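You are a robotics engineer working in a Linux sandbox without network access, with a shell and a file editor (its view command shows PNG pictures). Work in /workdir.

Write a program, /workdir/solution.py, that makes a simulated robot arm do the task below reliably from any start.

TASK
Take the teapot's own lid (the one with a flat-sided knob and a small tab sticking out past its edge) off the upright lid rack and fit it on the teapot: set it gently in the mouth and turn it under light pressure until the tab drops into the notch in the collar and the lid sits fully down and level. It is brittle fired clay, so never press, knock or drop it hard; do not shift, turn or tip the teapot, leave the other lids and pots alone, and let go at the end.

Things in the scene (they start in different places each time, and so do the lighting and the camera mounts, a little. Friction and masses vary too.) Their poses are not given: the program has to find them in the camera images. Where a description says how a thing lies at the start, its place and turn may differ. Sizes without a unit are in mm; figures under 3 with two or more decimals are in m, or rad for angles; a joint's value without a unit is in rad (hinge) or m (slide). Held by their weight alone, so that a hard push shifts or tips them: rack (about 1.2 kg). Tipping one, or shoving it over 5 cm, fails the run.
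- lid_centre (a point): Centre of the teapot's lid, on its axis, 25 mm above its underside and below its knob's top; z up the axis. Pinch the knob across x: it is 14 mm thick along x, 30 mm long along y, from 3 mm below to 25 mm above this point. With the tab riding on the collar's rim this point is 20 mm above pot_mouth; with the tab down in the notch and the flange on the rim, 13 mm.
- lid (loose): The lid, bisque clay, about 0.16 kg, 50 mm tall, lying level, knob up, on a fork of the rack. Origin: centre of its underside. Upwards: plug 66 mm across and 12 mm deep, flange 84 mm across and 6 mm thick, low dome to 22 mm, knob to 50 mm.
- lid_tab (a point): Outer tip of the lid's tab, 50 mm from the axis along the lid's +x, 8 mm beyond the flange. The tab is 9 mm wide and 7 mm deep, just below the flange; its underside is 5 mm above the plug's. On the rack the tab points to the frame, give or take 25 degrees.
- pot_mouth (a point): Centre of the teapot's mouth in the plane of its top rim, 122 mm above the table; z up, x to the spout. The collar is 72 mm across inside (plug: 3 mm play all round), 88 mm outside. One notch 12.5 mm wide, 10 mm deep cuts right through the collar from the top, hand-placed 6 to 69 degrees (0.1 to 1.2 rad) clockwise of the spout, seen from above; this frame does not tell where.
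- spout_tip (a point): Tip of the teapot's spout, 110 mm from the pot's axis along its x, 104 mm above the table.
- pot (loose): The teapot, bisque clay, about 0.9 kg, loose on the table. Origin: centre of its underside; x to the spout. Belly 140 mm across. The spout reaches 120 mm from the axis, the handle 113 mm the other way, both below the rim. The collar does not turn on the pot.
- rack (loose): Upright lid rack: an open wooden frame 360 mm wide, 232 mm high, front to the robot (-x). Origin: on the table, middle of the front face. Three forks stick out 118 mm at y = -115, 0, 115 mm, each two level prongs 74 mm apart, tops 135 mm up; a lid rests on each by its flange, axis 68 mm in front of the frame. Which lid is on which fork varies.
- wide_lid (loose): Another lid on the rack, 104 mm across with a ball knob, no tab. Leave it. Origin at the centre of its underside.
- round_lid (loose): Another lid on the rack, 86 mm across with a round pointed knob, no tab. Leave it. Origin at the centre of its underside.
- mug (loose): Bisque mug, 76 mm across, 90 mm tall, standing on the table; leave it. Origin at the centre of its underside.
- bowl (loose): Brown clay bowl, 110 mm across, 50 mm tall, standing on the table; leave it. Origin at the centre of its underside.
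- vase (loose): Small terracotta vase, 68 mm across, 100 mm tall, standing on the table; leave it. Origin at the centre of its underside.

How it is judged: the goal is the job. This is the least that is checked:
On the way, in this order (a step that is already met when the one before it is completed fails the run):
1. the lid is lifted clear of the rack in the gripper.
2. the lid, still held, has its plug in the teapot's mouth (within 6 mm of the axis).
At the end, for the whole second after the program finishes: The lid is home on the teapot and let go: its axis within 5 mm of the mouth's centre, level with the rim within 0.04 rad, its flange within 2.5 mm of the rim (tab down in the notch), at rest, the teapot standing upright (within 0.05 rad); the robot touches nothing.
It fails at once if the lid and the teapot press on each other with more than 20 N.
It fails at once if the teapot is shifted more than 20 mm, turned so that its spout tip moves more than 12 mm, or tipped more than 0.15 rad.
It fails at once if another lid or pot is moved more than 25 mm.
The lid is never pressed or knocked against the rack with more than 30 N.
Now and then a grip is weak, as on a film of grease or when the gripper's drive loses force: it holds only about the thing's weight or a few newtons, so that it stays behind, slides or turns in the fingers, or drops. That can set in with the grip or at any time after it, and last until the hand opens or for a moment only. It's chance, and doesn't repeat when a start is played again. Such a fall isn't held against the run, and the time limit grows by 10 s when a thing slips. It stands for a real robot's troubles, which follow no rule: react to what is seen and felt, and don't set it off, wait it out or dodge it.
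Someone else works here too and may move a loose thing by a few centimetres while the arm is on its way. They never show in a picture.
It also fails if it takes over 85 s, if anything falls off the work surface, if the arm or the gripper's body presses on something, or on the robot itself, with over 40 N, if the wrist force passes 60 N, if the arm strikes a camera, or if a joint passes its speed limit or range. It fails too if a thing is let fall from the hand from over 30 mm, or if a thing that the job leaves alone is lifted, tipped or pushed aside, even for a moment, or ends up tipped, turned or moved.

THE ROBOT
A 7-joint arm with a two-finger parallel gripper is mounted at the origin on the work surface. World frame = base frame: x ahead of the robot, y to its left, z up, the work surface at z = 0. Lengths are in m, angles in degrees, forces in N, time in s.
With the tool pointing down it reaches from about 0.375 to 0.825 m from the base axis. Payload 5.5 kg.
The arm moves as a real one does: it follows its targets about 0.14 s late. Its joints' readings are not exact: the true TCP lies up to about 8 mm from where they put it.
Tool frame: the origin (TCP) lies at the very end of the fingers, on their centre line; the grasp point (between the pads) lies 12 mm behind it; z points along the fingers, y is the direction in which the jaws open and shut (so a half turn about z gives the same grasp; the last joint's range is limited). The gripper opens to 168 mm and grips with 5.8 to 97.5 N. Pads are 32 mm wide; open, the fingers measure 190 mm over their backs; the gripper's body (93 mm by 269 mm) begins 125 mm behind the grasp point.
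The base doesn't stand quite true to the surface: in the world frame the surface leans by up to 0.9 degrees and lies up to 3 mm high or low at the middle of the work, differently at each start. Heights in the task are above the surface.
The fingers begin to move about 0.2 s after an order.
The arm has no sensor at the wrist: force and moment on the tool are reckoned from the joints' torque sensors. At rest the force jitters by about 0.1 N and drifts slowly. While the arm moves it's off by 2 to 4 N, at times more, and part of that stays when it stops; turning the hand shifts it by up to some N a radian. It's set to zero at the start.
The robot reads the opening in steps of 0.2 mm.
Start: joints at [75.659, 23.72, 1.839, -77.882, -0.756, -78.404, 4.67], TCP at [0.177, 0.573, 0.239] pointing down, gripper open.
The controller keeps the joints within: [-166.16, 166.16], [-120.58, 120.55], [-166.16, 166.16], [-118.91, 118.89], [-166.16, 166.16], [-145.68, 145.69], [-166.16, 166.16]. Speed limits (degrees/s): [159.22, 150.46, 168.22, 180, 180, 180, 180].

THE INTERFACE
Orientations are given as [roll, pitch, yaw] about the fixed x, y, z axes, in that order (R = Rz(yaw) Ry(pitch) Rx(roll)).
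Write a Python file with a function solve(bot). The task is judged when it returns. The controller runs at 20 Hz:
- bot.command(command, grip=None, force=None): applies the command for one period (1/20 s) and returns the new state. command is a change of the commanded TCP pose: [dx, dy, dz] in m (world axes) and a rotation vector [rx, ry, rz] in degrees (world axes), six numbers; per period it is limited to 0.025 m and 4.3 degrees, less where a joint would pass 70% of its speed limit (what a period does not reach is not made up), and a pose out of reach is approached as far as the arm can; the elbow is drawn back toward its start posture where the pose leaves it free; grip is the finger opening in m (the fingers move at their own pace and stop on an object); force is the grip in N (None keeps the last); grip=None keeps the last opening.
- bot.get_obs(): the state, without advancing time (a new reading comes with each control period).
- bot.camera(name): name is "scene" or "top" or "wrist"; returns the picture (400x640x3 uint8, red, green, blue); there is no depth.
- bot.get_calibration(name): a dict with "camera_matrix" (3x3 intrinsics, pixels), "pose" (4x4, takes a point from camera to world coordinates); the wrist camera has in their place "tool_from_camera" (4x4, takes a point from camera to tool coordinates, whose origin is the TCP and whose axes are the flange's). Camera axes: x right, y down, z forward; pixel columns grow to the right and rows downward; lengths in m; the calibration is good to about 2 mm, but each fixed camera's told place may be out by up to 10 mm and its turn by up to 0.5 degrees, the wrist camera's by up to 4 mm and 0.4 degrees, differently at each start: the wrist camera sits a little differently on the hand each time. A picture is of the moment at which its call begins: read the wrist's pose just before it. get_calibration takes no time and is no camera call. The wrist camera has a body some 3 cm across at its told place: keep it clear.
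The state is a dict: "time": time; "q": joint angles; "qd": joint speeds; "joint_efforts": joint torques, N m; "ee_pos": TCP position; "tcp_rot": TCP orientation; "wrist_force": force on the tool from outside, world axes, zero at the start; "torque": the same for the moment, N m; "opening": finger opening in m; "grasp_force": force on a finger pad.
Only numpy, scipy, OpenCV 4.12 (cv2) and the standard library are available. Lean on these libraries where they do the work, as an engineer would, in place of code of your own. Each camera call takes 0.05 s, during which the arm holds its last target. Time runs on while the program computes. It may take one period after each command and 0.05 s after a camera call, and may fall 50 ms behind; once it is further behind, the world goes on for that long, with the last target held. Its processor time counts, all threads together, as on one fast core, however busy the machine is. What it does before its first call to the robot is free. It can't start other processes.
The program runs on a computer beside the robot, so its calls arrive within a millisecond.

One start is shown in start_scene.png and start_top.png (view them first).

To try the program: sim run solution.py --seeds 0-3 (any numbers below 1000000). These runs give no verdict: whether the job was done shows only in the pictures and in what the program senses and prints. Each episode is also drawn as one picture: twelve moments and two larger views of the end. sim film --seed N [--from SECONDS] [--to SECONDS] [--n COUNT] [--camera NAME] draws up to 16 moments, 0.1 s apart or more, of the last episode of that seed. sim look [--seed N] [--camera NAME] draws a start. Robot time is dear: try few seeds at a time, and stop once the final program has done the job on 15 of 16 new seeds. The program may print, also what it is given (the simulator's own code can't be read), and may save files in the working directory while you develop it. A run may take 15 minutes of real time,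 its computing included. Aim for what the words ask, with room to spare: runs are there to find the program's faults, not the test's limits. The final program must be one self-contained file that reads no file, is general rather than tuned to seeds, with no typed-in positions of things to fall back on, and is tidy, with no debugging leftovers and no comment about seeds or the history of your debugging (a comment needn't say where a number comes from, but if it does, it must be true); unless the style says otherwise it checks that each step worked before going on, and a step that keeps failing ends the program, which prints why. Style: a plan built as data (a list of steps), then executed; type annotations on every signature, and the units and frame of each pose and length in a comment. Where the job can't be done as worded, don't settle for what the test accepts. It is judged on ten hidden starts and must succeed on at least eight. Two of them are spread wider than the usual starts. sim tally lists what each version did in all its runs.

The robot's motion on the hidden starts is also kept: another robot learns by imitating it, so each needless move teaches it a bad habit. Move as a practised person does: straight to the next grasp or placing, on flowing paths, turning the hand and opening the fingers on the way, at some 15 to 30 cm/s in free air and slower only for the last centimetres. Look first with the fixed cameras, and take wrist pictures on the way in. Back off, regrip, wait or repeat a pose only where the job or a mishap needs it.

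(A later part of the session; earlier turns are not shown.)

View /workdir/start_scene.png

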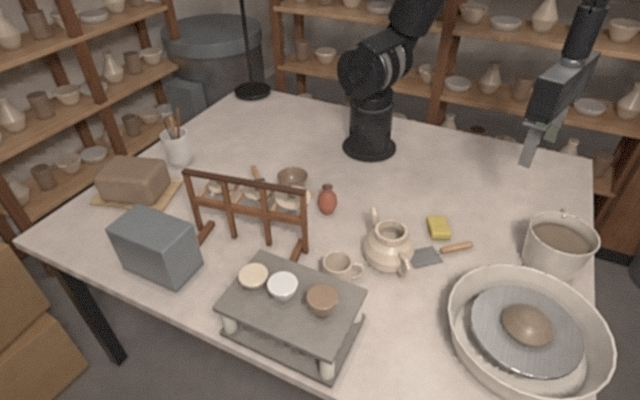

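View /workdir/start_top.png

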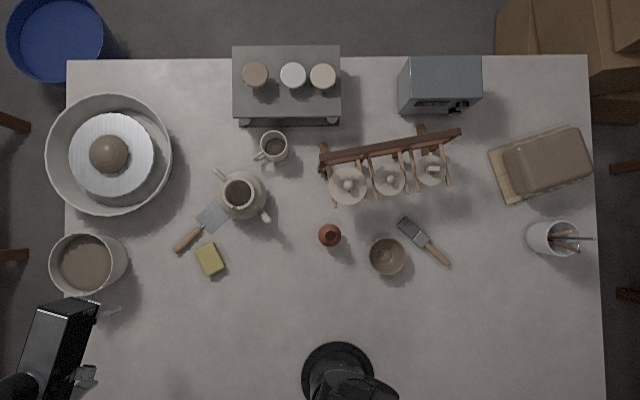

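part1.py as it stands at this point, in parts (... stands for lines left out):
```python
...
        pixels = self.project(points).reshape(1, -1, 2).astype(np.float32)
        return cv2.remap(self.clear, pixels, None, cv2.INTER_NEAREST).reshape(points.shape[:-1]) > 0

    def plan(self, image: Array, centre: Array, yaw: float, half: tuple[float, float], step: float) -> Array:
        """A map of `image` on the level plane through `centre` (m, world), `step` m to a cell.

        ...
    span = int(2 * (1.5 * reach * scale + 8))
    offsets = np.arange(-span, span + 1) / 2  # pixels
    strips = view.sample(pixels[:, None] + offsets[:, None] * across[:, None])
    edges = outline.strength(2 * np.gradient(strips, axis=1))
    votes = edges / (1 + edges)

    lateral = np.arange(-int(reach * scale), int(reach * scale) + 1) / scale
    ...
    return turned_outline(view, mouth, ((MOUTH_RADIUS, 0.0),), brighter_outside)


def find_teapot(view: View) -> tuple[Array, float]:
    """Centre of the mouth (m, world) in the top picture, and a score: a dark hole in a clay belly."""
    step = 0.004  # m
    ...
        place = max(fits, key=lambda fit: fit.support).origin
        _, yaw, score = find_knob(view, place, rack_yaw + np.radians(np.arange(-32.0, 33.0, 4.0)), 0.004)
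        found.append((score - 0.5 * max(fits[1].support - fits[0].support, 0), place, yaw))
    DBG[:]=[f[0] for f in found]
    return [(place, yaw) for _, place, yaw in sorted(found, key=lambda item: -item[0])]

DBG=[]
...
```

```bash
cd /workdir; python3 - <<'E'
s=open("part1.py").read()
s=s.replace("    DBG[:]=[f[0] for f in found]\n","").replace("\nDBG=[]\n","\n")
s=s.replace("""    edges = outline.strength(2 * np.gradient(strips, axis=1))
""","""    strips = np.exp(strips)  # on a log scale an edge would seem to lie towards its dark side
    edges = outline.strength(2 * np.gradient(strips, axis=1) / gaussian_filter1d(strips, 8, axis=1))
""")
s=s.replace('''    def plan(self, image''','''    def behind(self, *bodies: Array) -> View:
        """This view with convex bodies, each given by its corners (m, world), marked as in the way."""
        clear = self.clear.copy()
        for corners in bodies:
            hull = cv2.convexHull(np.rint(self.project(corners)).astype(np.int32))
            cv2.fillConvexPoly(clear, hull, 0)
            cv2.polylines(clear, [hull], True, 0, 5)
        return View(self.image, self.matrix, self.pose, clear)

    def plan(self, image''')
s=s.replace('''def find_teapot''','''def belly_outline(view: View, mouth: Array) -> Outline:
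    """The belly of a teapot whose mouth is centred at `mouth` (m, world)."""
    return turned_outline(view, mouth, tuple((r, height - RIM_HEIGHT) for r, height in BELLY), greyer_outside)


def pad_outline(opening: float) -> Outline:
    """Edges of the finger tips at an opening (m), in the tool frame."""
    edges = []
    for side in (-1, 1):
        y = side * opening / 2
        edges += [([x, y, 0], [0, -side, 0]) for x in np.linspace(-0.012, 0.012, 14)]
        edges += [([-0.014, y, z], [-1, 0, 0]) for z in np.linspace(-0.003, -0.022, 8)]
        edges += [([0.016, y + side * t, 0], [1, 0, 0]) for t in np.linspace(0.004, 0.008, 5)]
    points, normals = np.array(edges, float).transpose(1, 0, 2)
    return Outline(points, normals, any_edge)


def gripper_bodies(opening: float) -> list[Array]:
    """Corners (m, tool) of the parts of the gripper that the wrist camera sees, at an opening (m)."""
    def slab(half_x: float, y0: float, y1: float, z: float) -> list[list[float]]:
        return [[x, y, z] for x in (-half_x, half_x) for y in (y0, y1)]

    bodies = [np.array(slab(0.0225, -0.12, 0.12, -0.125) + slab(0.0225, -0.12, 0.12, -0.2))]
    for side in (-1, 1):
        inner = side * opening / 2
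        tip, waist, root = (slab(0.0165, inner, inner + side * thickness, z)
                            for thickness, z in ((0.011, 0.0), (0.012, -0.035), (0.020, -0.125)))
        bodies += [np.array(tip + waist), np.array(waist + root)]
    return bodies


def lid_body(lid: Array, tab: float) -> Array:
    """Corners (m, world) of a lid at `lid` (m, world) whose tab has the bearing `tab`."""
    rim = lid + (FLANGE_RADIUS + 0.001) * heading(BEARINGS[::15])
    tip = lid + 0.051 * heading(tab + np.array([-0.1, 0.1]))
    return np.vstack([rim + FLANGE_TOP * UP, rim + FLANGE_BOTTOM * UP, tip + TAB_BOTTOM * UP, tip + FLANGE_BOTTOM * UP])


def find_teapot''')
open("part1.py","w").write(s)
E
cat > part2.py <<'E'


# ---------------------------------------------------------------------------- the robot

PERIOD = 0.05  # s
LAG = 0.14  # s by which the arm follows its target
MAX_STEP, MAX_TURN = 0.024, np.radians(4.2)  # m and rad per command
CRUISE_SPEED, ACCELERATION = 0.28, 0.55  # m/s, m/s^2
TURN_RATE = np.radians(62.0)  # rad/s
WRIST_RANGE = np.radians(152.0)  # usable hand yaw, either side of the bearing from the base
CRUISE_HEIGHT = 0.288  # m, world, TCP: a carried lid clears the rack's frame
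GRIP_HEIGHT = 0.027  # m, TCP above the lid's underside
OPEN = 0.050  # m
GRIP_FORCE = 25.0  # N


class Mishap(Exception):
    """A step did not work; the message says why."""


class Robot:
    """The arm, kept pointing down, and its cameras."""

    def __init__(self, bot: Any) -> None:
        self.bot = bot
        self.state = bot.get_obs()
        self.target = np.append(self.state["ee_pos"], np.radians(self.state["tcp_rot"][2]))  # hand pose
        self.trim = np.zeros(3)  # m, world: added to the target to cancel the arm's standing error
        self.history = [(self.time, self.target.copy())]
        self.grip, self.force = OPEN, GRIP_FORCE  # m, N
        calibration = bot.get_calibration("wrist")
        self.wrist_matrix = np.array(calibration["camera_matrix"])
        self.mount = np.array(calibration["tool_from_camera"])  # 4x4, camera to tool, m

    @property
    def time(self) -> float:
        return float(self.state["time"])

    @property
    def tool(self) -> Array:
        """4x4, tool to world, m."""
        pose = np.eye(4)
        pose[:3, :3] = Rotation.from_euler("xyz", self.state["tcp_rot"], degrees=True).as_matrix()
        pose[:3, 3] = self.state["ee_pos"]
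        return pose

    @property
    def pose(self) -> Array:
        """The measured hand pose, its yaw unwrapped like the target's."""
        yaw = self.target[3] + wrap(np.radians(self.state["tcp_rot"][2]) - self.target[3])
        return np.append(self.state["ee_pos"], yaw)

    def to_world(self, points: Array) -> Array:
        """Points (m, tool) in the world frame."""
        tool = self.tool
        return points @ tool[:3, :3].T + tool[:3, 3]

    def to_tool(self, points: Array) -> Array:
        """Points (m, world) in the tool frame."""
        tool = self.tool
        return (points - tool[:3, 3]) @ tool[:3, :3]

    def move(self, goal: Array, touching: bool = False) -> None:
        """One control period towards a hand pose. While `touching` something, errors are not trimmed."""
        change = goal - self.target
        change[:3] *= min(1.0, MAX_STEP / max(np.linalg.norm(change[:3]), 1e-9))
        change[3] = np.clip(change[3], -MAX_TURN, MAX_TURN)
        trim = np.zeros(3)
        if not touching and np.linalg.norm(change[:3]) < 0.1 * PERIOD:
            times, poses = zip(*self.history)
            due = [np.interp(self.time - LAG, times, axis) for axis in np.array(poses)[:, :3].T]
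            trim = np.clip(0.12 * (due - self.pose[:3]), -0.0003, 0.0003) * [1, 1, 0]
        self.trim += trim
        self.target = self.target + change
        self.state = self.bot.command([*(change[:3] + trim), 0.0, 0.0, np.degrees(change[3])],
                                      grip=self.grip, force=self.force)
        self.history = self.history[-8:] + [(self.time, self.target.copy())]

    def fixed_view(self, name: str) -> View:
        """A picture from a fixed camera."""
        calibration, image = self.bot.get_calibration(name), tones(self.bot.camera(name))
        return View(image, np.array(calibration["camera_matrix"]), np.array(calibration["pose"]),
                    np.ones(image.shape[:2], np.uint8))

    def wrist_view(self) -> View:
        """A picture from the wrist camera; the state stays that of the picture's moment."""
        self.state = self.bot.get_obs()
        image = tones(self.bot.camera("wrist"))
        view = View(image, self.wrist_matrix, self.tool @ self.mount, np.ones(image.shape[:2], np.uint8))
        view.clear[[0, 1, -2, -1]] = view.clear[:, [0, 1, -2, -1]] = 0
        return view.behind(*(self.to_world(body) for body in gripper_bodies(self.state["opening"])))

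    def align_wrist_camera(self) -> None:
        """Correct the wrist camera's told place by where it sees the open fingers."""
        image = tones(self.bot.camera("wrist"))
        view = View(image, self.wrist_matrix, self.mount, np.ones(image.shape[:2], np.uint8))
        fit = fit_outline(view, pad_outline(self.state["opening"]), np.zeros(3), 0.007, 0.003)
        if fit.support > 0.55:
            self.mount[:3, 3] -= fit.origin


def route(start: Array, vias: list[Array], end: Array, turn: tuple[float, float]) -> Array:
    """Hand poses along a curve from `start` to `end` (hand poses) that rounds off `vias` (m, world).

    The hand turns between `turn[0]` (m) after the start and `turn[1]` (m) before the end.
    """
    corners = np.array([start[:3], *vias, end[:3]])
    degree = min(2, len(corners) - 1)
    knots = np.r_[np.zeros(degree), np.linspace(0, 1, len(corners) - degree + 1), np.ones(degree)]
    points = BSpline(knots, corners, degree)(np.linspace(0, 1, 400))
    along = np.r_[0, np.cumsum(np.linalg.norm(np.diff(points, axis=0), axis=1) + 1e-9)]
    even = np.linspace(0, along[-1], 300)
    points = np.column_stack([np.interp(even, along, axis) for axis in points.T])
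    first, last = min(turn[0], 0.4 * along[-1]), max(along[-1] - turn[1], 0.6 * along[-1])
    share = (even - first) / (last - first)
    rate = np.clip(np.minimum(share, 1 - share) / 0.15, 0, 1)
    return np.column_stack([points, start[3] + (end[3] - start[3]) * np.cumsum(rate) / rate.sum()])


def speed_limits(path: Array, spacing: float, end_speed: float, slow_end: float) -> Array:
    """Speed (m/s) allowed at each pose of a path with poses `spacing` (m) apart."""
    bend = np.linalg.norm(np.gradient(np.gradient(path[:, :3], axis=0), axis=0), axis=1) / spacing ** 2
    limits = np.minimum(np.sqrt(ACCELERATION * 1.5 / (bend + 1e-6)),
                        TURN_RATE * spacing / (np.abs(np.gradient(path[:, 3])) + 1e-9))
    left = spacing * np.arange(len(path))[::-1]
    limits = np.minimum(np.minimum(limits, CRUISE_SPEED), end_speed + left / slow_end)
    for i in range(len(path) - 2, -1, -1):
        limits[i] = min(limits[i], np.sqrt(limits[i + 1] ** 2 + 2 * ACCELERATION * spacing))
    return limits


def glide(robot: Robot, path: Array, aim: Callable[[], Array] | None = None,
          watch: Callable[[], bool] | None = None, gate: float = 0.0, end_speed: float = 0.015) -> None:
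    """Follow a path of hand poses in one movement, bending its end towards the pose `aim()`.

    `watch` is called five times a second; it may take a picture, and says whether the aim is
    sure. The last `gate` (m) is entered only when the aim is sure and the path points at it.
    """
    spacing = max(float(np.linalg.norm(np.diff(path[:, :3], axis=0), axis=1).mean()), 1e-6)
    along = spacing * np.arange(len(path))
    limits = speed_limits(path, spacing, end_speed, 0.3)
    shift, shift_rate = np.zeros(4), np.zeros(4)
    fastest = np.array([0.12, 0.12, 0.12, 0.6])  # m/s and rad/s of the bending
    done = speed = waited = 0.0
    sure, watched, clock = watch is None, robot.time - 0.1, robot.time - PERIOD
    while done < along[-1]:
        if watch and robot.time - watched > 0.19:
            watched, sure = robot.time, watch()
            robot.state = robot.bot.get_obs()
        dt, clock = min(robot.time - clock, 2 * PERIOD), robot.time
        miss = aim() - path[-1] - shift if aim else np.zeros(4)
        shift_rate += (np.clip(4.0 * miss, -fastest, fastest) - shift_rate) * min(1.0, 12 * dt)
        shift += shift_rate * dt
        allowed = float(np.interp(done + speed * dt, along, limits))
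        room = along[-1] - gate - done
        on_course = np.linalg.norm(miss[:2]) < 0.002 + 0.1 * max(room, 0) and abs(miss[3]) < 0.06 + 3 * max(room, 0)
        if gate and not (sure and on_course):
            allowed = min(allowed, 3.0 * max(room, 0.0))
            waited += dt * (allowed < 0.02)
            if waited > 2.5:
                raise Mishap("the wrist camera does not confirm the target")
        speed = min(allowed, speed + ACCELERATION * dt)
        done = min(done + speed * dt, along[-1])
        blend = min(1.0, done / min(0.15, 0.5 * along[-1]))
        robot.move(np.array([np.interp(done, along, axis) for axis in path.T]) + blend * shift)


# ---------------------------------------------------------------------------- what is known

class Job:
    """The robot and what it knows of the things. Places are in m, world; angles in rad."""

    def __init__(self, robot: Robot) -> None:
        self.robot = robot
        self.lid, self.tab = np.zeros(3), 0.0  # underside's centre and the tab's bearing, when not held
        self.other_lids: list[tuple[Array, float]] = []
        self.lid_seen = -np.inf  # s
        self.held = np.zeros(3)  # m, tool: centre of the held lid's underside
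        self.tab_in_hand = 0.0  # the tab's bearing less the hand's yaw
        self.mouth = np.zeros(3)
        self.mouth_seen = -np.inf  # s
        self.spout = 0.0
        self.notch_sum, self.notch_weight = np.zeros(360), np.zeros(360)  # evidence at BEARINGS

    def notch(self) -> tuple[float, bool]:
        """The notch's likeliest bearing, and whether it has been seen clearly."""
        clockwise = wrap(self.spout - BEARINGS)
        possible = (clockwise > NOTCH_RANGE[0] - 0.17) & (clockwise < NOTCH_RANGE[1] + 0.17)
        profile = np.where(possible, self.notch_sum / (self.notch_weight + 1e-6), 0.0)
        best = int(np.argmax(profile))
        if profile[best] < 0.035:
            return self.spout - float(np.mean(NOTCH_RANGE)), False
        around = np.arange(-9, 10)
        weights = np.maximum(profile[(best + around) % 360] - 0.5 * profile[best], 0)
        return float(np.radians(best + weights @ around / weights.sum())), True

    def note_notch(self, profile: Array, weight: float) -> None:
        """Add one picture's notch_profile() to the evidence."""
        self.notch_sum += weight * np.nan_to_num(profile)
        self.notch_weight += weight * np.isfinite(profile)

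    def see_lid(self, view: View) -> None:
        """Update the free lid's pose from a wrist picture."""
        outline = flange_outline(view, self.lid)
        if view.sees(self.lid + outline.points).mean() < 0.45:
            return
        guess = seek_outline(view, outline, self.lid, 0.05)
        fit = fit_outline(view, flange_outline(view, guess), guess, 0.003, 0.005)
        if fit.support < 0.6 or fit.seen < 0.45:
            print(f"{self.robot.time:.2f} lid bad {fit}")  #DBG
            return
        _, tab, score = find_knob(view, fit.origin, self.tab + np.radians(np.arange(-30.0, 31.0, 2.0)), 0.002)
        print(f"{self.robot.time:.2f} lid {fit.origin.round(4)} sup {fit.support:.2f} seen {fit.seen:.2f} tab {np.degrees(tab):.1f} knob {score:.2f}")  #DBG
        knob = fit.origin + KNOB_TOP * UP + 0.016 * heading(BEARINGS[::30])
        if view.sees(knob).mean() > 0.7 and score > 0.3:
            self.lid, self.tab, self.lid_seen = fit.origin, tab, self.robot.time

    def see_held_lid(self, view: View) -> None:
        """Update where the lid sits in the hand from a wrist picture."""
        guess = self.robot.to_world(self.held)
        fit = fit_outline(view, flange_outline(view, guess), guess, 0.004, 0.004)
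        print(f"{self.robot.time:.2f} held {self.robot.to_tool(fit.origin).round(4)} sup {fit.support:.2f} seen {fit.seen:.2f} open {self.robot.state['opening']:.4f} F {self.robot.state['grasp_force']:.1f}")  #DBG
        if fit.support > 0.6:
            self.held += 0.5 * (self.robot.to_tool(fit.origin) - self.held)

    def see_teapot(self, view: View) -> None:
        """Update the mouth's place and the notch's evidence from a wrist picture."""
        outline = mouth_outline(view, self.mouth)
        if view.sees(self.mouth + outline.points).mean() > 0.5:
            guess = seek_outline(view, outline, self.mouth, 0.05)
            fit = fit_outline(view, outline, guess, 0.003, 0.004)
            profile = notch_profile(view, fit.origin)
            print(f"{self.robot.time:.2f} mouth {fit.origin.round(4)} sup {fit.support:.2f} seen {fit.seen:.2f} notch {np.nan_to_num(profile).argmax()} {np.nan_to_num(profile).max():.3f}")  #DBG
            if fit.support > 0.6 and fit.seen > 0.55:
                self.mouth, self.mouth_seen = fit.origin, self.robot.time
                self.note_notch(profile, 1.0)
        fit = fit_outline(view, belly_outline(view, self.mouth), self.mouth, 0.004, 0.002)  #DBG
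        if fit.seen > 0.25: print(f"{self.robot.time:.2f}    belly {((fit.origin - self.mouth) * 1e3).round(1)} sup {fit.support:.2f} seen {fit.seen:.2f}")  #DBG

    def hand_over(self, place: Array, yaw: float) -> Array:
        """The hand pose with this yaw that puts the held lid's underside at `place` (m, world)."""
        offset = self.held[0] * heading(yaw) + self.held[1] * heading(yaw - np.pi / 2) - self.held[2] * UP
        return np.append(place - offset, yaw)


def bearing(point: Array) -> float:
    """Bearing of a point (m, world) from the robot's base."""
    return float(np.arctan2(point[1], point[0]))


def reachable_yaw(yaw: float, point: Array) -> float:
    """The yaw, give or take whole turns, that is nearest the middle of the wrist's range over `point`."""
    return bearing(point) + float(wrap(yaw - bearing(point)))


def choose_grasp(job: Job) -> float:
    """The tab's bearing less the hand's yaw, for the better of the two grips on the knob.

    The better one leaves the wrist room to find the notch, lets the wrist camera face the
    teapot on the way there, and needs little turning.
    """
    notch, seen = job.notch()
    travel = bearing(job.mouth - job.lid)

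    def cost(tab_in_hand: float) -> float:
        take = reachable_yaw(job.tab - tab_in_hand, job.lid)
        put = reachable_yaw(notch - tab_in_hand, job.mouth)
        strain = (max(abs(take - bearing(job.lid)) + 0.1 - WRIST_RANGE, 0)
                  + max(abs(put - bearing(job.mouth)) + (0.25 if seen else 0.6) - WRIST_RANGE, 0))
        blind = max(abs(wrap(put - travel)) - np.radians(100), 0)
        return 50 * strain + 3 * blind + abs(put - take) + 0.3 * abs(take - job.robot.target[3])

    return min((-np.pi / 2, np.pi / 2), key=cost)


# ---------------------------------------------------------------------------- steps

def survey(job: Job) -> None:
    """Find the teapot, its notch and the lid with the fixed cameras."""
    robot = job.robot
    robot.align_wrist_camera()
    top, scene = robot.fixed_view("top"), robot.fixed_view("scene")
    mouth, score = find_teapot(top)
    if score < 0.1:
        raise Mishap("no teapot in the top picture")
    job.mouth = fit_outline(top, mouth_outline(top, mouth), mouth, 0.008, 0.003).origin
    profile = notch_profile(top, job.mouth)
    job.note_notch(profile, 0.5)
    notch_near = np.max([np.roll(profile, k) for k in range(2, 74)], axis=0)
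    from_side = seek_outline(scene, mouth_outline(scene, job.mouth), job.mouth, 0.05)
    votes = spout_profile(top, job.mouth) + 0.5 * spout_profile(scene, from_side) + np.clip(notch_near, 0, 0.2)
    job.spout = float(BEARINGS[np.argmax(votes)])
    middle, rack_yaw, score = find_rack(top)
    if score < 0.05:
        raise Mishap("no rack with lids in the top picture")
    (job.lid, job.tab), *job.other_lids = find_own_lid(top, middle, rack_yaw)
    print("survey", job.mouth.round(4), "spout", np.degrees(job.spout), "notch", np.degrees(job.notch()[0]), job.notch()[1], "lid", job.lid.round(4), np.degrees(job.tab), "mount", robot.mount[:3, 3].round(4))  #DBG


def reach(job: Job) -> None:
    """Bring the open fingers down round the knob, refining its place on the way."""
    robot = job.robot
    job.tab_in_hand = choose_grasp(job)

    def aim() -> Array:
        return np.append(job.lid + GRIP_HEIGHT * UP, reachable_yaw(job.tab - job.tab_in_hand, job.lid))

    def watch() -> bool:
        view = robot.wrist_view()
        job.see_teapot(view)
        job.see_lid(view)
        return robot.time - job.lid_seen < 0.7

    start, end = robot.target, aim()
    above = at_height(end, CRUISE_HEIGHT)
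    towards = (start[:3] - above) / max(np.linalg.norm(start[:3] - above), 0.45)
    vias = [at_height(above + 0.35 * towards, CRUISE_HEIGHT), at_height(above + 0.16 * towards, CRUISE_HEIGHT),
            above - 0.01 * UP, end[:3] + 0.02 * UP]
    glide(robot, route(start, vias, end, (0.0, 0.10)), aim, watch, gate=0.035)


def grip(job: Job) -> None:
    """Pinch the knob."""
    robot = job.robot
    robot.grip = 0.0
    for _ in range(30):
        robot.move(robot.target, touching=True)
        if robot.state["grasp_force"] > 0.6 * robot.force:
            break
    if abs(robot.state["opening"] - KNOB_THICKNESS) > 0.003:
        raise Mishap("the fingers did not close on the knob")
    job.held = robot.to_tool(job.lid) * [1, 0, 1]


LEAD = np.radians(12.0)


def carry(job: Job) -> None:
    """Lift the lid out of its fork and bring it to just above the mouth, the tab short of the notch."""
    robot = job.robot
    start = robot.target
    put = reachable_yaw(job.notch()[0] - job.tab_in_hand, job.mouth)
    job.sense = 1.0 if put > start[3] else -1.0

    def aim() -> Array:
        yaw = put + wrap(job.notch()[0] - job.tab_in_hand - put) - job.sense * LEAD
        return job.hand_over(job.mouth + 0.005 * UP, yaw)

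    def watch() -> bool:
        view = robot.wrist_view()
        job.see_held_lid(view)
        job.see_teapot(view.behind(lid_body(robot.to_world(job.held), robot.pose[3] + job.tab_in_hand)))
        return True

    end = aim()
    travel = bearing(end[:3] - start[:3])
    arrival = end[3] + np.clip(wrap(travel - end[3]), -np.radians(90), np.radians(90))
    vias = [start[:3] + 0.05 * UP, at_height(start, CRUISE_HEIGHT + 0.005),
            at_height(start[:3] + 0.1 * heading(travel), CRUISE_HEIGHT),
            at_height(end[:3] - 0.14 * heading(arrival), CRUISE_HEIGHT), at_height(end, CRUISE_HEIGHT - 0.01),
            end[:3] + 0.03 * UP]
    glide(robot, route(start, vias, end, (0.04, 0.08)), aim, watch, gate=0.012, end_speed=0.006)


def set_down(job: Job) -> None:
    robot = job.robot
    def show(tag):
        s = robot.state
        print(f"{tag} {robot.time:.2f} tgt {robot.target[2]*1e3:.2f} pos {(robot.pose[:3]*1e3).round(2)} yaw {np.degrees(robot.pose[3]):.1f} F {np.round(s['wrist_force'],1)} M {np.round(s['torque'],2)}")
    fs = []
    for i in range(70):
        robot.move(robot.target - [0, 0, 0.005 * PERIOD, 0], touching=True); show("down")
        fs.append(robot.state["wrist_force"][2])
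        if i > 6 and fs[-1] - np.median(fs[-8:-2]) > 3.0: break
    print("lid underside below rim", job.mouth[2] - robot.to_world(job.held)[2])
    robot.move(robot.target + [0, 0, 0.0005, 0], touching=True)
    for i in range(8): robot.move(robot.target, touching=True); show("hold")
    for i in range(30):
        robot.move(robot.target + [0, 0, 0, job.sense * np.radians(8) * PERIOD], touching=True); show("turn")
    for i in range(8): robot.move(robot.target, touching=True); show("hold")
    robot.wrist_view()
    fs = []
    for i in range(45):
        robot.move(robot.target - [0, 0, 0.005 * PERIOD, 0], touching=True); show("down")
        fs.append(robot.state["wrist_force"][2])
        if i > 3 and fs[-1] - np.median(fs[-8:-2]) > 3.0: break
    robot.move(robot.target + [0, 0, 0.0005, 0], touching=True)
    robot.wrist_view()
    robot.grip = OPEN
    for i in range(10): robot.move(robot.target, touching=True); show("open")
    robot.wrist_view()
    glide(robot, route(robot.target, [], robot.target + [0, 0, 0.06, 0], (0, 0)))
    robot.wrist_view()


def solve(bot: Any) -> None:
    job = Job(Robot(bot))
    for step in (survey, reach, grip, carry, set_down):
        step(job)
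E
cat > wrap.py <<'E'


_solve = solve
def solve(bot):
    import pickle, hashlib, traceback
    log=[]
    class B:
        def command(s,*a,**k):
            o=bot.command(*a,**k); log.append(("cmd",a,k,o)); return o
        def get_obs(s): return bot.get_obs()
        def camera(s,n):
            o=bot.get_obs(); im=bot.camera(n); log.append(("cam",n,im,o)); return im
        def get_calibration(s,n): return bot.get_calibration(n)
    cal={n:bot.get_calibration(n) for n in("top","scene","wrist")}
    name=hashlib.md5(np.array(cal["top"]["pose"]).tobytes()).hexdigest()[:6]
    print("LOG",name)
    try: _solve(B())
    except Exception: traceback.print_exc(file=__import__("sys").stdout)
    pickle.dump((cal,log),open(f"data/run_{name}.pkl","wb"))
E
cat part1.py part2.py wrap.py > dev.py; sim run dev.py --seeds 2 > out.txt; cat out.txt
```

```text
seed 2: ran (19.4 s, 0.1 s of it while the program computed)
  peaks (forces smoothed over 0.04 s; joint_speed as a share of its limit): {'wrist_N': 19.32, 'joint_speed': 0.31}
  printed:
    LOG d87116
    survey [0.5833 0.1707 0.1215] spout 72.0 notch 37.76268265281798 True lid [ 0.5008 -0.2547  0.1228] -58.00000000000001 mount [ 0.0711 -0.026  -0.2374]
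    1.50    belly [-3.6  2.9 -0.1] sup 0.66 seen 0.39
    1.70    belly [-1.7  4.3 -0.5] sup 0.37 seen 0.51
    1.90    belly [-2.9  1.2  0.3] sup 0.59 seen 0.64
    2.10 mouth [0.5804 0.1729 0.1215] sup 0.93 seen 0.84 notch 253 0.025
    2.10    belly [ 1.8  3.4 -1.1] sup 0.42 seen 0.74
    2.30    belly [ 3.9  1.8 -0.8] sup 0.79 seen 0.52
    2.50    belly [ 4.5  1.4 -0.8] sup 0.67 seen 0.40
    2.70    belly [ 0.1  5.  -0.8] sup 0.52 seen 0.26
    2.90 lid [ 0.4995 -0.253   0.1216] sup 0.85 seen 0.53 tab -34.0 knob -0.24
    3.10 lid [ 0.5004 -0.2543  0.12  ] sup 0.86 seen 0.66 tab -54.0 knob 0.85
    3.30 lid [ 0.5008 -0.2546  0.1201] sup 0.91 seen 0.64 tab -56.0 knob 0.86
    3.50 lid [ 0.501  -0.2552  0.1193] sup 0.96 seen 0.74 tab -44.0 knob 0.63
    3.70 lid [ 0.5008 -0.2551  0.1167] sup 0.97 seen 0.86 tab -48.0 knob 0.91
    3.90 lid [ 0.5006 -0.2545  0.1163] sup 0.99 seen 0.88 tab -46.0 knob 0.91
    4.10 lid [ 0.5001 -0.2543  0.1162] sup 0.94 seen 0.77 tab -60.0 knob 0.90
    4.30 lid [ 0.4999 -0.2543  0.1171] sup 0.93 seen 0.68 tab -54.0 knob 0.89
    4.50 lid [ 0.4998 -0.2542  0.1165] sup 0.98 seen 0.70 tab -52.0 knob 0.72
    4.70 lid [ 0.4994 -0.2544  0.1165] sup 0.93 seen 0.47 tab -54.0 knob 0.76
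    5.75 held [-0.0009  0.      0.0266] sup 0.97 seen 0.64 open 0.0139 F 30.6
    5.95 held [-0.0007  0.      0.0269] sup 0.95 seen 0.64 open 0.0139 F 30.5
    6.15 held [-0.0007  0.0001  0.0268] sup 0.90 seen 0.64 open 0.0139 F 30.6
    6.35 held [-0.0007 -0.      0.0267] sup 0.97 seen 0.64 open 0.0139 F 30.6
    6.55 held [-0.0007 -0.      0.0259] sup 0.95 seen 0.64 open 0.0139 F 30.6
    6.75 held [-0.0007 -0.0001  0.0259] sup 0.98 seen 0.63 open 0.0139 F 30.6
    6.95 held [-0.0006  0.0001  0.0269] sup 0.97 seen 0.64 open 0.0139 F 30.6
    7.15 held [-0.0006  0.      0.0264] sup 0.90 seen 0.64 open 0.0139 F 30.6
    7.35 held [-0.0006  0.0002  0.0257] sup 0.95 seen 0.64 open 0.0139 F 30.6
    7.35    belly [ 4.6  2.8 -0.9] sup 0.67 seen 0.30
    7.55 held [-0.0005 -0.      0.0259] sup 0.93 seen 0.64 open 0.0139 F 25.1
    7.55    belly [-1.   4.  -1.1] sup 0.52 seen 0.56
    7.75 held [-0.0008  0.0001  0.0266] sup 0.95 seen 0.63 open 0.0139 F 25.1
    7.75 mouth [0.5799 0.1757 0.1237] sup 0.89 seen 1.00 notch 36 0.131
    7.75    belly [ 1.3 -1.2 -0.2] sup 0.48 seen 0.91
    7.95 held [-0.0007  0.0003  0.0262] sup 0.88 seen 0.64 open 0.0139 F 25.1
    7.95 mouth [0.5794 0.1757 0.1241] sup 0.96 seen 0.83 notch 37 0.135
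    7.95    belly [ 1.1 -0.8 -0.1] sup 0.59 seen 0.77
    8.15 held [-0.0005  0.0002  0.0262] sup 0.90 seen 0.64 open 0.0139 F 25.1
    8.15    belly [0.9 0.1 0. ] sup 0.66 seen 0.62
    8.35 held [-0.0006  0.0002  0.0268] sup 0.93 seen 0.63 open 0.0139 F 25.1
    8.35    belly [ 0.3 -0.  -0. ] sup 0.68 seen 0.59
    8.55 held [-0.001   0.0001  0.0276] sup 0.88 seen 0.64 open 0.0139 F 25.1
    8.55    belly [ 0.4 -0.2  0.1] sup 0.71 seen 0.61
    8.75 held [-0.0009  0.0002  0.0271] sup 0.88 seen 0.63 open 0.0139 F 25.1
    8.75    belly [ 0.4 -0.5  0. ] sup 0.65 seen 0.63
    8.95 held [-0.001   0.0002  0.0274] sup 0.81 seen 0.63 open 0.0139 F 25.1
    8.95    belly [ 0.3 -0.3  0.1] sup 0.66 seen 0.64
    9.15 held [-0.001   0.0001  0.027 ] sup 0.79 seen 0.63 open 0.0139 F 25.1
    9.15    belly [ 0.4 -0.2 -0.3] sup 0.66 seen 0.66
    9.35 held [-0.0008  0.0002  0.0268] sup 0.88 seen 0.63 open 0.0139 F 25.1
    9.35    belly [ 0.4 -0.2 -0.1] sup 0.69 seen 0.66
    9.55 held [-0.0008  0.0002  0.0266] sup 0.89 seen 0.63 open 0.0139 F 25.1
    9.55    belly [ 0.2 -0.8 -0.1] sup 0.54 seen 0.66
    down 9.70 tgt 155.78 pos [578.73 176.37 156.75] yaw 114.7 F [-0.2  0.2  0. ] M [ 0.02 -0.16  0.02]
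    down 9.75 tgt 155.53 pos [578.61 176.37 156.5 ] yaw 114.7 F [0.  0.3 0.2] M [ 0.03 -0.16  0.02]
    down 9.80 tgt 155.28 pos [578.49 176.35 156.24] yaw 114.7 F [-0.5  0.4 -0.4] M [ 0.02 -0.14  0.04]
    down 9.85 tgt 155.03 pos [578.37 176.29 155.95] yaw 114.7 F [-0.2  0.4 -0.9] M [-0.   -0.08  0.04]
    down 9.90 tgt 154.78 pos [578.25 176.2  155.63] yaw 114.7 F [-0.  -0.1 -2.3] M [-0.02  0.02 -0.01]
    down 9.95 tgt 154.53 pos [578.11 176.12 155.29] yaw 114.7 F [-0.1  0.3 -2. ] M [-0.03 -0.01  0.02]
    down 10.00 tgt 154.28 pos [577.98 176.06 154.93] yaw 114.7 F [ 0.1 -0.4 -1.5] M [ 0.03 -0.03 -0.04]
    down 10.05 tgt 154.03 pos [577.85 176.03 154.58] yaw 114.7 F [ 0.3  0.2 -1.3] M [-0.01 -0.05  0.02]
    down 10.10 tgt 153.78 pos [577.73 176.01 154.24] yaw 114.7 F [ 0.8 -0.1 -2.2] M [-0.01  0.04 -0.03]
    down 10.15 tgt 153.53 pos [577.61 176.   153.9 ] yaw 114.7 F [ 0.4 -0.5 -2.5] M [-0.    0.04 -0.05]
    down 10.20 tgt 153.28 pos [577.51 175.97 153.58] yaw 114.7 F [ 0.7 -0.2 -2. ] M [-0.01  0.03 -0.02]
    down 10.25 tgt 153.03 pos [577.42 175.93 153.27] yaw 114.7 F [ 0.4 -0.9 -2.3] M [ 0.01  0.03 -0.07]
    down 10.30 tgt 152.78 pos [577.42 175.93 153.03] yaw 114.7 F [ 0.6 -0.4 -2.3] M [-0.02  0.06 -0.04]
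    down 10.35 tgt 152.53 pos [577.64 176.   152.93] yaw 114.7 F [ 0.4  0.  -2.4] M [-0.03  0.04 -0.01]
    down 10.40 tgt 152.28 pos [577.96 176.11 152.89] yaw 114.7 F [ 0.1 -0.3 -1.7] M [ 0.01 -0.03 -0.03]
    down 10.45 tgt 152.03 pos [578.22 176.2  152.81] yaw 114.7 F [ 0.6 -0.4 -2. ] M [ 0.01  0.   -0.04]
    down 10.50 tgt 151.78 pos [578.39 176.27 152.69] yaw 114.7 F [-0.3 -0.6 -2.5] M [ 0.01  0.02 -0.04]
    down 10.55 tgt 151.53 pos [578.49 176.31 152.52] yaw 114.7 F [-0.2 -0.7 -1.8] M [ 0.03 -0.03 -0.05]
    down 10.60 tgt 151.28 pos [578.55 176.33 152.31] yaw 114.7 F [-0.3 -1.  -2. ] M [ 0.03 -0.01 -0.06]
    down 10.65 tgt 151.03 pos [578.6  176.34 152.09] yaw 114.7 F [ 0.5 -0.2 -1.7] M [ 0.   -0.   -0.03]
    down 10.70 tgt 150.78 pos [578.63 176.36 151.86] yaw 114.7 F [ 1.2  0.4 -1.6] M [-0.01  0.   -0.  ]
    down 10.75 tgt 150.53 pos [578.66 176.37 151.63] yaw 114.7 F [ 1.1 -0.3 -2. ] M [ 0.01  0.02 -0.06]
    down 10.80 tgt 150.28 pos [578.69 176.38 151.4 ] yaw 114.7 F [ 0.8 -0.2 -1.2] M [ 0.01 -0.02 -0.03]
    down 10.85 tgt 150.03 pos [578.71 176.39 151.16] yaw 114.7 F [ 0.3 -1.  -1.6] M [ 0.03 -0.02 -0.09]
    down 10.90 tgt 149.78 pos [578.73 176.4  150.93] yaw 114.7 F [ 0.8 -1.  -1.7] M [ 0.03  0.01 -0.09]
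    down 10.95 tgt 149.53 pos [578.74 176.4  150.68] yaw 114.7 F [ 0.9 -1.2 -2.3] M [ 0.03  0.06 -0.11]
    down 11.00 tgt 149.28 pos [578.75 176.4  150.44] yaw 114.7 F [ 0.8 -1.6 -1.8] M [ 0.06  0.01 -0.14]
    down 11.05 tgt 149.03 pos [578.76 176.41 150.2 ] yaw 114.7 F [ 0.8 -1.2 -1.8] M [ 0.04  0.01 -0.11]
    down 11.10 tgt 148.78 pos [578.76 176.41 149.95] yaw 114.7 F [ 1.1 -0.9 -1.2] M [ 0.05 -0.01 -0.11]
    down 11.15 tgt 148.53 pos [578.77 176.41 149.7 ] yaw 114.7 F [ 0.8 -0.1 -1.4] M [ 0.   -0.03 -0.03]
    down 11.20 tgt 148.28 pos [578.77 176.41 149.45] yaw 114.7 F [ 0.6 -0.3 -1. ] M [ 0.03 -0.05 -0.05]
    down 11.25 tgt 148.03 pos [578.78 176.41 149.21] yaw 114.7 F [-0.1 -0.3 -0.6] M [ 0.04 -0.11 -0.03]
    down 11.30 tgt 147.78 pos [578.78 176.42 148.96] yaw 114.7 F [ 0.7  0.  -0.1] M [ 0.04 -0.12 -0.02]
    down 11.35 tgt 147.53 pos [578.78 176.41 148.71] yaw 114.7 F [ 0.4 -0.6 -0.5] M [ 0.05 -0.1  -0.05]
    down 11.40 tgt 147.28 pos [578.78 176.41 148.46] yaw 114.7 F [-0.1 -0.4 -0.3] M [ 0.05 -0.14 -0.02]
    down 11.45 tgt 147.03 pos [578.78 176.42 148.21] yaw 114.7 F [-0.7 -0.9 -0.5] M [ 0.06 -0.15 -0.04]
    down 11.50 tgt 146.78 pos [578.79 176.42 147.97] yaw 114.7 F [-0.  -1.4 -0.6] M [ 0.07 -0.11 -0.1 ]
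    down 11.55 tgt 146.53 pos [578.8  176.42 147.72] yaw 114.7 F [-0.4 -0.8 -0.8] M [ 0.05 -0.09 -0.06]
    down 11.60 tgt 146.28 pos [578.81 176.42 147.48] yaw 114.7 F [-0.3 -0.1 -1.5] M [-0.   -0.06  0.  ]
    down 11.65 tgt 146.03 pos [578.82 176.43 147.24] yaw 114.7 F [-0.  -0.4 -1.3] M [ 0.02 -0.04 -0.03]
    down 11.70 tgt 145.78 pos [578.84 176.44 147.  ] yaw 114.7 F [ 0.1 -1.1 -1.2] M [ 0.06 -0.06 -0.09]
    down 11.75 tgt 145.53 pos [578.86 176.45 146.76] yaw 114.7 F [ 1.  -0.5 -0.7] M [ 0.04 -0.06 -0.05]
    down 11.80 tgt 145.28 pos [578.88 176.45 146.53] yaw 114.7 F [ 1.2 -0.2 -0. ] M [ 0.06 -0.09 -0.06]
    down 11.85 tgt 145.03 pos [578.91 176.46 146.3 ] yaw 114.7 F [ 1.4 -0.3 -0.5] M [ 0.03 -0.06 -0.06]
    down 11.90 tgt 144.78 pos [578.94 176.47 146.06] yaw 114.7 F [ 1.  -0.3 -0.3] M [ 0.05 -0.08 -0.04]
    down 11.95 tgt 144.53 pos [578.96 176.49 145.83] yaw 114.7 F [ 1.1 -0.3  0. ] M [ 0.05 -0.1  -0.04]
    down 12.00 tgt 144.28 pos [579.   176.5  145.61] yaw 114.7 F [ 1.4 -0.5 -0.1] M [ 0.06 -0.08 -0.07]
    down 12.05 tgt 144.03 pos [579.04 176.51 145.38] yaw 114.7 F [ 1.7 -0.6 -0.6] M [ 0.05 -0.04 -0.08]
    down 12.10 tgt 143.78 pos [579.07 176.53 145.16] yaw 114.7 F [ 1.2 -0.4 -1.1] M [ 0.03 -0.02 -0.06]
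    down 12.15 tgt 143.53 pos [579.12 176.54 144.94] yaw 114.7 F [ 1.   0.3 -1.3] M [-0.01 -0.   -0.01]
    down 12.20 tgt 143.28 pos [579.16 176.56 144.71] yaw 114.7 F [ 1.  -0.2 -1.4] M [ 0.01 -0.   -0.04]
    down 12.25 tgt 143.03 pos [579.21 176.57 144.5 ] yaw 114.7 F [ 1.   0.1 -1.4] M [-0.   -0.01 -0.02]
    down 12.30 tgt 142.78 pos [579.25 176.59 144.28] yaw 114.7 F [ 1.3  0.  -1.1] M [ 0.01 -0.01 -0.03]
    down 12.35 tgt 142.53 pos [579.3  176.61 144.06] yaw 114.7 F [ 1.6 -0.5 -1. ] M [ 0.02 -0.01 -0.07]
    down 12.40 tgt 142.28 pos [579.35 176.62 143.87] yaw 114.7 F [ 0.7 -0.3  1.8] M [ 0.03  0.02 -0.05]
    lid underside below rim 0.007035083478385815
    hold 12.50 tgt 142.78 pos [579.34 176.57 143.62] yaw 114.7 F [ 0.6 -0.4  4.7] M [ 0.16 -0.03 -0.06]
    hold 12.55 tgt 142.78 pos [579.32 176.57 143.61] yaw 114.7 F [ 1.1 -0.2  4.6] M [ 0.2  -0.22 -0.05]
    hold 12.60 tgt 142.78 pos [579.29 176.56 143.61] yaw 114.7 F [ 1.6 -0.2  4.3] M [ 0.23 -0.4  -0.07]
    hold 12.65 tgt 142.78 pos [579.25 176.56 143.59] yaw 114.7 F [ 2.  -0.1  4.5] M [ 0.31 -0.6  -0.07]
    hold 12.70 tgt 142.78 pos [579.16 176.54 143.53] yaw 114.7 F [ 2.  -0.4  5.6] M [ 0.36 -0.67 -0.09]
    hold 12.75 tgt 142.78 pos [579.07 176.51 143.45] yaw 114.7 F [2.5 0.4 6.1] M [ 0.4  -0.74 -0.05]
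    hold 12.80 tgt 142.78 pos [578.97 176.47 143.37] yaw 114.7 F [2.1 0.4 6.8] M [ 0.43 -0.79 -0.05]
    hold 12.85 tgt 142.78 pos [578.88 176.43 143.31] yaw 114.7 F [1.6 0.2 8.4] M [ 0.46 -0.9  -0.06]
    turn 12.90 tgt 142.78 pos [578.79 176.39 143.26] yaw 114.7 F [1.7 0.3 8.1] M [ 0.45 -0.86 -0.05]
    turn 12.95 tgt 142.78 pos [578.75 176.32 143.23] yaw 114.8 F [2.3 0.2 8.3] M [ 0.4  -0.83 -0.06]
    turn 13.00 tgt 142.78 pos [578.75 176.29 143.24] yaw 115.0 F [2.1 0.2 8. ] M [ 0.3  -0.85 -0.03]
    turn 13.05 tgt 142.78 pos [578.75 176.29 143.23] yaw 115.3 F [2.9 0.7 7.4] M [ 0.21 -0.78 -0.02]
    turn 13.10 tgt 142.78 pos [578.74 176.29 143.23] yaw 115.6 F [ 2.3 -0.5  8.2] M [ 0.15 -0.77 -0.09]
    turn 13.15 tgt 142.78 pos [578.74 176.28 143.23] yaw 116.0 F [ 1.  -0.9  8.7] M [ 0.06 -0.77 -0.07]
    turn 13.20 tgt 142.78 pos [578.73 176.28 143.23] yaw 116.4 F [-0.1 -0.8  8.1] M [-0.07 -0.65 -0.02]
    turn 13.25 tgt 142.78 pos [578.73 176.27 143.23] yaw 116.7 F [ 0.2 -0.8  9.2] M [-0.14 -0.6  -0.03]
    turn 13.30 tgt 142.78 pos [578.72 176.26 143.23] yaw 117.1 F [ 0.3 -0.7  9.1] M [-0.22 -0.52 -0.02]
    turn 13.35 tgt 142.78 pos [578.72 176.26 143.23] yaw 117.5 F [ 0.7 -1.7  8.4] M [-0.27 -0.42 -0.09]
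    turn 13.40 tgt 142.78 pos [578.71 176.26 143.23] yaw 117.9 F [-0.1 -2.4  9. ] M [-0.26 -0.45 -0.11]
    turn 13.45 tgt 142.78 pos [578.71 176.26 143.23] yaw 118.3 F [-0.8 -2.4  8.8] M [-0.33 -0.46 -0.08]
    turn 13.50 tgt 142.78 pos [578.67 176.48 143.21] yaw 118.7 F [-0.8 -1.8  9.4] M [-0.41 -0.38 -0.02]
    turn 13.55 tgt 142.78 pos [578.61 176.87 143.17] yaw 119.1 F [-0.8 -1.4  9. ] M [-0.41 -0.37 -0.01]
    turn 13.60 tgt 142.78 pos [578.55 177.28 143.13] yaw 119.5 F [ 0.6 -1.1  8.1] M [-0.41 -0.25 -0.04]
    turn 13.65 tgt 142.78 pos [578.52 177.55 143.09] yaw 119.9 F [ 2.1 -0.4  7.7] M [-0.44 -0.17 -0.04]
    turn 13.70 tgt 142.78 pos [578.56 177.65 143.06] yaw 120.3 F [ 1.3 -1.5  7. ] M [-0.36 -0.14 -0.1 ]
    turn 13.75 tgt 142.78 pos [578.64 177.63 143.05] yaw 120.7 F [ 0.8 -1.1  6.3] M [-0.41 -0.09 -0.06]
    turn 13.80 tgt 142.78 pos [578.69 177.64 143.03] yaw 121.1 F [ 1.3 -1.5  5.8] M [-0.4 -0.1 -0.1]
    turn 13.85 tgt 142.78 pos [578.75 177.66 143.01] yaw 121.5 F [ 1.6 -2.4  5.9] M [-0.33 -0.14 -0.17]
    turn 13.90 tgt 142.78 pos [578.8  177.7  142.99] yaw 121.9 F [ 1.2 -1.3  5.6] M [-0.34 -0.19 -0.07]
    turn 13.95 tgt 142.78 pos [578.83 177.79 142.96] yaw 122.3 F [ 0.9 -0.9  3.8] M [-0.24 -0.19 -0.05]
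    turn 14.00 tgt 142.78 pos [578.89 177.84 142.93] yaw 122.7 F [-0.7 -0.5  1.3] M [-0.18 -0.    0.02]
    turn 14.05 tgt 142.78 pos [579.04 177.87 142.9 ] yaw 123.2 F [0.  0.1 0.5] M [-0.16  0.07  0.02]
    turn 14.10 tgt 142.78 pos [579.02 177.92 142.71] yaw 123.6 F [ 0.6  0.7 -1.8] M [0.05 0.   0.02]
    turn 14.15 tgt 142.78 pos [578.75 177.88 142.37] yaw 124.0 F [ 1.5  0.6 -1.1] M [ 0.06  0.   -0.04]
    turn 14.20 tgt 142.78 pos [578.51 177.61 142.05] yaw 124.4 F [ 0.8  0.6 -1.2] M [ 0.01 -0.02  0.  ]
    turn 14.25 tgt 142.78 pos [578.4  177.25 141.82] yaw 124.8 F [ 1.   0.1 -1.9] M [-0.01  0.03 -0.02]
    turn 14.30 tgt 142.78 pos [578.38 176.9  141.75] yaw 125.2 F [ 0.1  1.8 -1.1] M [-0.03 -0.08  0.12]
    turn 14.35 tgt 142.78 pos [578.46 176.64 141.89] yaw 125.6 F [-0.1  0.5 -2. ] M [-0.02 -0.    0.04]
    hold 14.40 tgt 142.78 pos [578.58 176.48 142.18] yaw 126.0 F [ 0.4  0.8 -0.5] M [ 0.01 -0.09  0.04]
    hold 14.45 tgt 142.78 pos [578.7  176.44 142.51] yaw 126.3 F [ 0.1  0.6 -2.1] M [-0.04 -0.01  0.04]
    hold 14.50 tgt 142.78 pos [578.79 176.46 142.8 ] yaw 126.5 F [ 0.5  0.2 -2.1] M [-0.01  0.03 -0.01]
    hold 14.55 tgt 142.78 pos [578.84 176.48 142.97] yaw 126.6 F [ 0.2  0.8 -1.9] M [-0.03  0.01  0.04]
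    hold 14.60 tgt 142.78 pos [578.85 176.48 143.02] yaw 126.6 F [ 0.6  1.5 -1.5] M [-0.05 -0.01  0.08]
    hold 14.65 tgt 142.78 pos [578.86 176.48 143.02] yaw 126.7 F [ 1.   1.2 -1.5] M [-0.05 -0.    0.05]
    hold 14.70 tgt 142.78 pos [578.86 176.48 143.02] yaw 126.7 F [ 0.8  1.  -2. ] M [-0.05  0.04  0.03]
    hold 14.75 tgt 142.78 pos [578.87 176.43 143.02] yaw 126.7 F [ 0.9  1.8 -2.3] M [-0.01  0.06  0.05]
    down 14.85 tgt 142.53 pos [579.   175.33 143.14] yaw 126.7 F [-0.3  1.1 -2. ] M [0.08 0.06 0.07]
    down 14.90 tgt 142.28 pos [579.02 174.84 143.22] yaw 126.7 F [ 0.2  1.  -1.9] M [0.05 0.06 0.07]
    down 14.95 tgt 142.03 pos [578.86 174.81 143.25] yaw 126.6 F [ 0.4  1.1 -2.2] M [-0.02  0.05  0.06]
    down 15.00 tgt 141.78 pos [578.66 174.96 143.28] yaw 126.6 F [-0.1  1.6 -1.7] M [-0.07 -0.02  0.11]
    down 15.05 tgt 141.53 pos [578.45 175.19 143.3 ] yaw 126.6 F [-0.1  1.9 -1.6] M [-0.08 -0.04  0.14]
    down 15.10 tgt 141.28 pos [578.25 175.43 143.31] yaw 126.7 F [-1.   2.1 -1.9] M [-0.08 -0.04  0.16]
    down 15.15 tgt 141.03 pos [578.2  175.68 143.33] yaw 126.7 F [-1.3  1.2 -1.5] M [-0.03 -0.06  0.12]
    down 15.20 tgt 140.78 pos [578.44 175.98 143.34] yaw 126.7 F [-1.3  0.9 -1.4] M [-0.01 -0.09  0.1 ]
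    down 15.25 tgt 140.53 pos [578.57 176.15 143.17] yaw 126.7 F [-0.1  0.8 -1.6] M [-0.02 -0.03  0.05]
    down 15.30 tgt 140.28 pos [578.61 176.24 142.78] yaw 126.7 F [-0.   1.2 -1.9] M [-0.06  0.    0.08]
    down 15.35 tgt 140.03 pos [578.6  176.28 142.25] yaw 126.7 F [ 0.3  1.2 -1.5] M [-0.03 -0.02  0.06]
    down 15.40 tgt 139.78 pos [578.59 176.3  141.68] yaw 126.7 F [ 1.3  0.6 -0.3] M [ 0.03 -0.06 -0.03]
    down 15.45 tgt 139.53 pos [578.58 176.31 141.14] yaw 126.7 F [0.4 0.7 0. ] M [ 0.03 -0.12  0.04]
    down 15.50 tgt 139.28 pos [578.59 176.32 140.68] yaw 126.7 F [-0.   1.7  0.3] M [ 0.01 -0.16  0.11]
    down 15.55 tgt 139.03 pos [578.63 176.34 140.31] yaw 126.7 F [-0.4  1.6  0.7] M [ 0.03 -0.19  0.12]
    down 15.60 tgt 138.78 pos [578.69 176.36 140.01] yaw 126.7 F [-0.6  1.6  0. ] M [-0.   -0.17  0.13]
    down 15.65 tgt 138.53 pos [578.76 176.39 139.77] yaw 126.7 F [-0.7  1.5 -0.5] M [-0.01 -0.14  0.12]
    down 15.70 tgt 138.28 pos [578.84 176.42 139.56] yaw 126.7 F [-0.1  0.6 -0.4] M [ 0.02 -0.12  0.05]
    down 15.75 tgt 138.03 pos [578.93 176.45 139.36] yaw 126.7 F [-1.   0.7 -0.9] M [ 0.   -0.11  0.08]
    down 15.80 tgt 137.78 pos [579.01 176.49 139.17] yaw 126.7 F [-0.8  1.3 -1.1] M [-0.04 -0.09  0.12]
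    down 15.85 tgt 137.53 pos [579.1  176.53 138.97] yaw 126.7 F [-0.9  1.8 -0.8] M [-0.04 -0.12  0.16]
    down 15.90 tgt 137.28 pos [579.18 176.56 138.77] yaw 126.7 F [-0.7  2.2 -0.5] M [-0.04 -0.14  0.17]
    down 15.95 tgt 137.03 pos [579.27 176.59 138.57] yaw 126.7 F [-1.   1.6  0.4] M [-0.04 -0.15  0.16]
    down 16.00 tgt 136.78 pos [579.36 176.61 138.38] yaw 126.7 F [-0.9  1.1  1.2] M [ 0.03 -0.21  0.12]
    down 16.05 tgt 136.53 pos [579.45 176.63 138.19] yaw 126.7 F [-1.1  1.2  1.3] M [ 0.02 -0.22  0.14]
    down 16.10 tgt 136.28 pos [579.55 176.66 138.  ] yaw 126.7 F [-0.9  1.4  1.2] M [-0.02 -0.19  0.14]
    down 16.15 tgt 136.03 pos [579.64 176.66 137.82] yaw 126.7 F [-0.8  0.5  1.4] M [-0.08 -0.15  0.09]
    down 16.20 tgt 135.78 pos [579.74 176.64 137.65] yaw 126.7 F [-0.1  0.4  2.7] M [-0.1  -0.12  0.05]
    down 16.25 tgt 135.53 pos [579.81 176.64 137.49] yaw 126.7 F [-0.2 -0.2  3.7] M [-0.08 -0.01  0.  ]
    down 16.30 tgt 135.28 pos [579.89 176.68 137.33] yaw 126.7 F [-0.4 -0.3  3.6] M [-0.11  0.08  0.  ]
    down 16.35 tgt 135.03 pos [579.87 176.7  137.08] yaw 126.7 F [-0.1  0.2  3.5] M [-0.05 -0.02  0.02]
    down 16.40 tgt 134.78 pos [579.81 176.74 136.72] yaw 126.7 F [0.4 0.1 3.9] M [ 0.02 -0.12 -0.01]
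    down 16.45 tgt 134.53 pos [579.75 176.69 136.44] yaw 126.7 F [-0.   0.9  9.1] M [ 0.05 -0.07  0.04]
    open 16.60 tgt 135.03 pos [579.71 176.64 136.3 ] yaw 126.7 F [ 0.   0.9 11.8] M [ 0.21 -0.15  0.02]
    open 16.65 tgt 135.03 pos [579.7  176.65 136.3 ] yaw 126.7 F [ 0.5  0.7 11.3] M [ 0.19 -0.23  0.  ]
    open 16.70 tgt 135.03 pos [579.7  176.65 136.32] yaw 126.7 F [ 0.9  0.8 11. ] M [ 0.2  -0.31 -0.01]
    open 16.75 tgt 135.03 pos [579.69 176.65 136.32] yaw 126.7 F [ 1.1  0.6 10.4] M [ 0.23 -0.39 -0.01]
    open 16.80 tgt 135.03 pos [579.56 176.41 136.31] yaw 126.7 F [-5.5 -2.9 17.9] M [-0.92  1.42  0.03]
    open 16.85 tgt 135.03 pos [579.59 176.1  136.33] yaw 126.7 F [-5.  -3.6 15.3] M [-0.91  1.13  0.02]
    open 16.90 tgt 135.03 pos [579.57 175.89 136.32] yaw 126.6 F [-6.6 -4.3 16.9] M [-0.82  1.16  0.01]
    open 16.95 tgt 135.03 pos [579.64 175.83 136.35] yaw 126.6 F [-2.2 -2.8 18.2] M [-0.5   0.34 -0.03]
    open 17.00 tgt 135.03 pos [579.57 175.76 136.36] yaw 126.6 F [-4.3 -3.7 17.4] M [-0.8   0.95 -0.01]
    open 17.05 tgt 135.03 pos [579.53 175.72 136.37] yaw 126.6 F [-4.7 -4.  18.2] M [-0.88  1.07 -0.01]
seed 2 drawn, picture: /workdir/pics/film_5_2.png
1 run
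```

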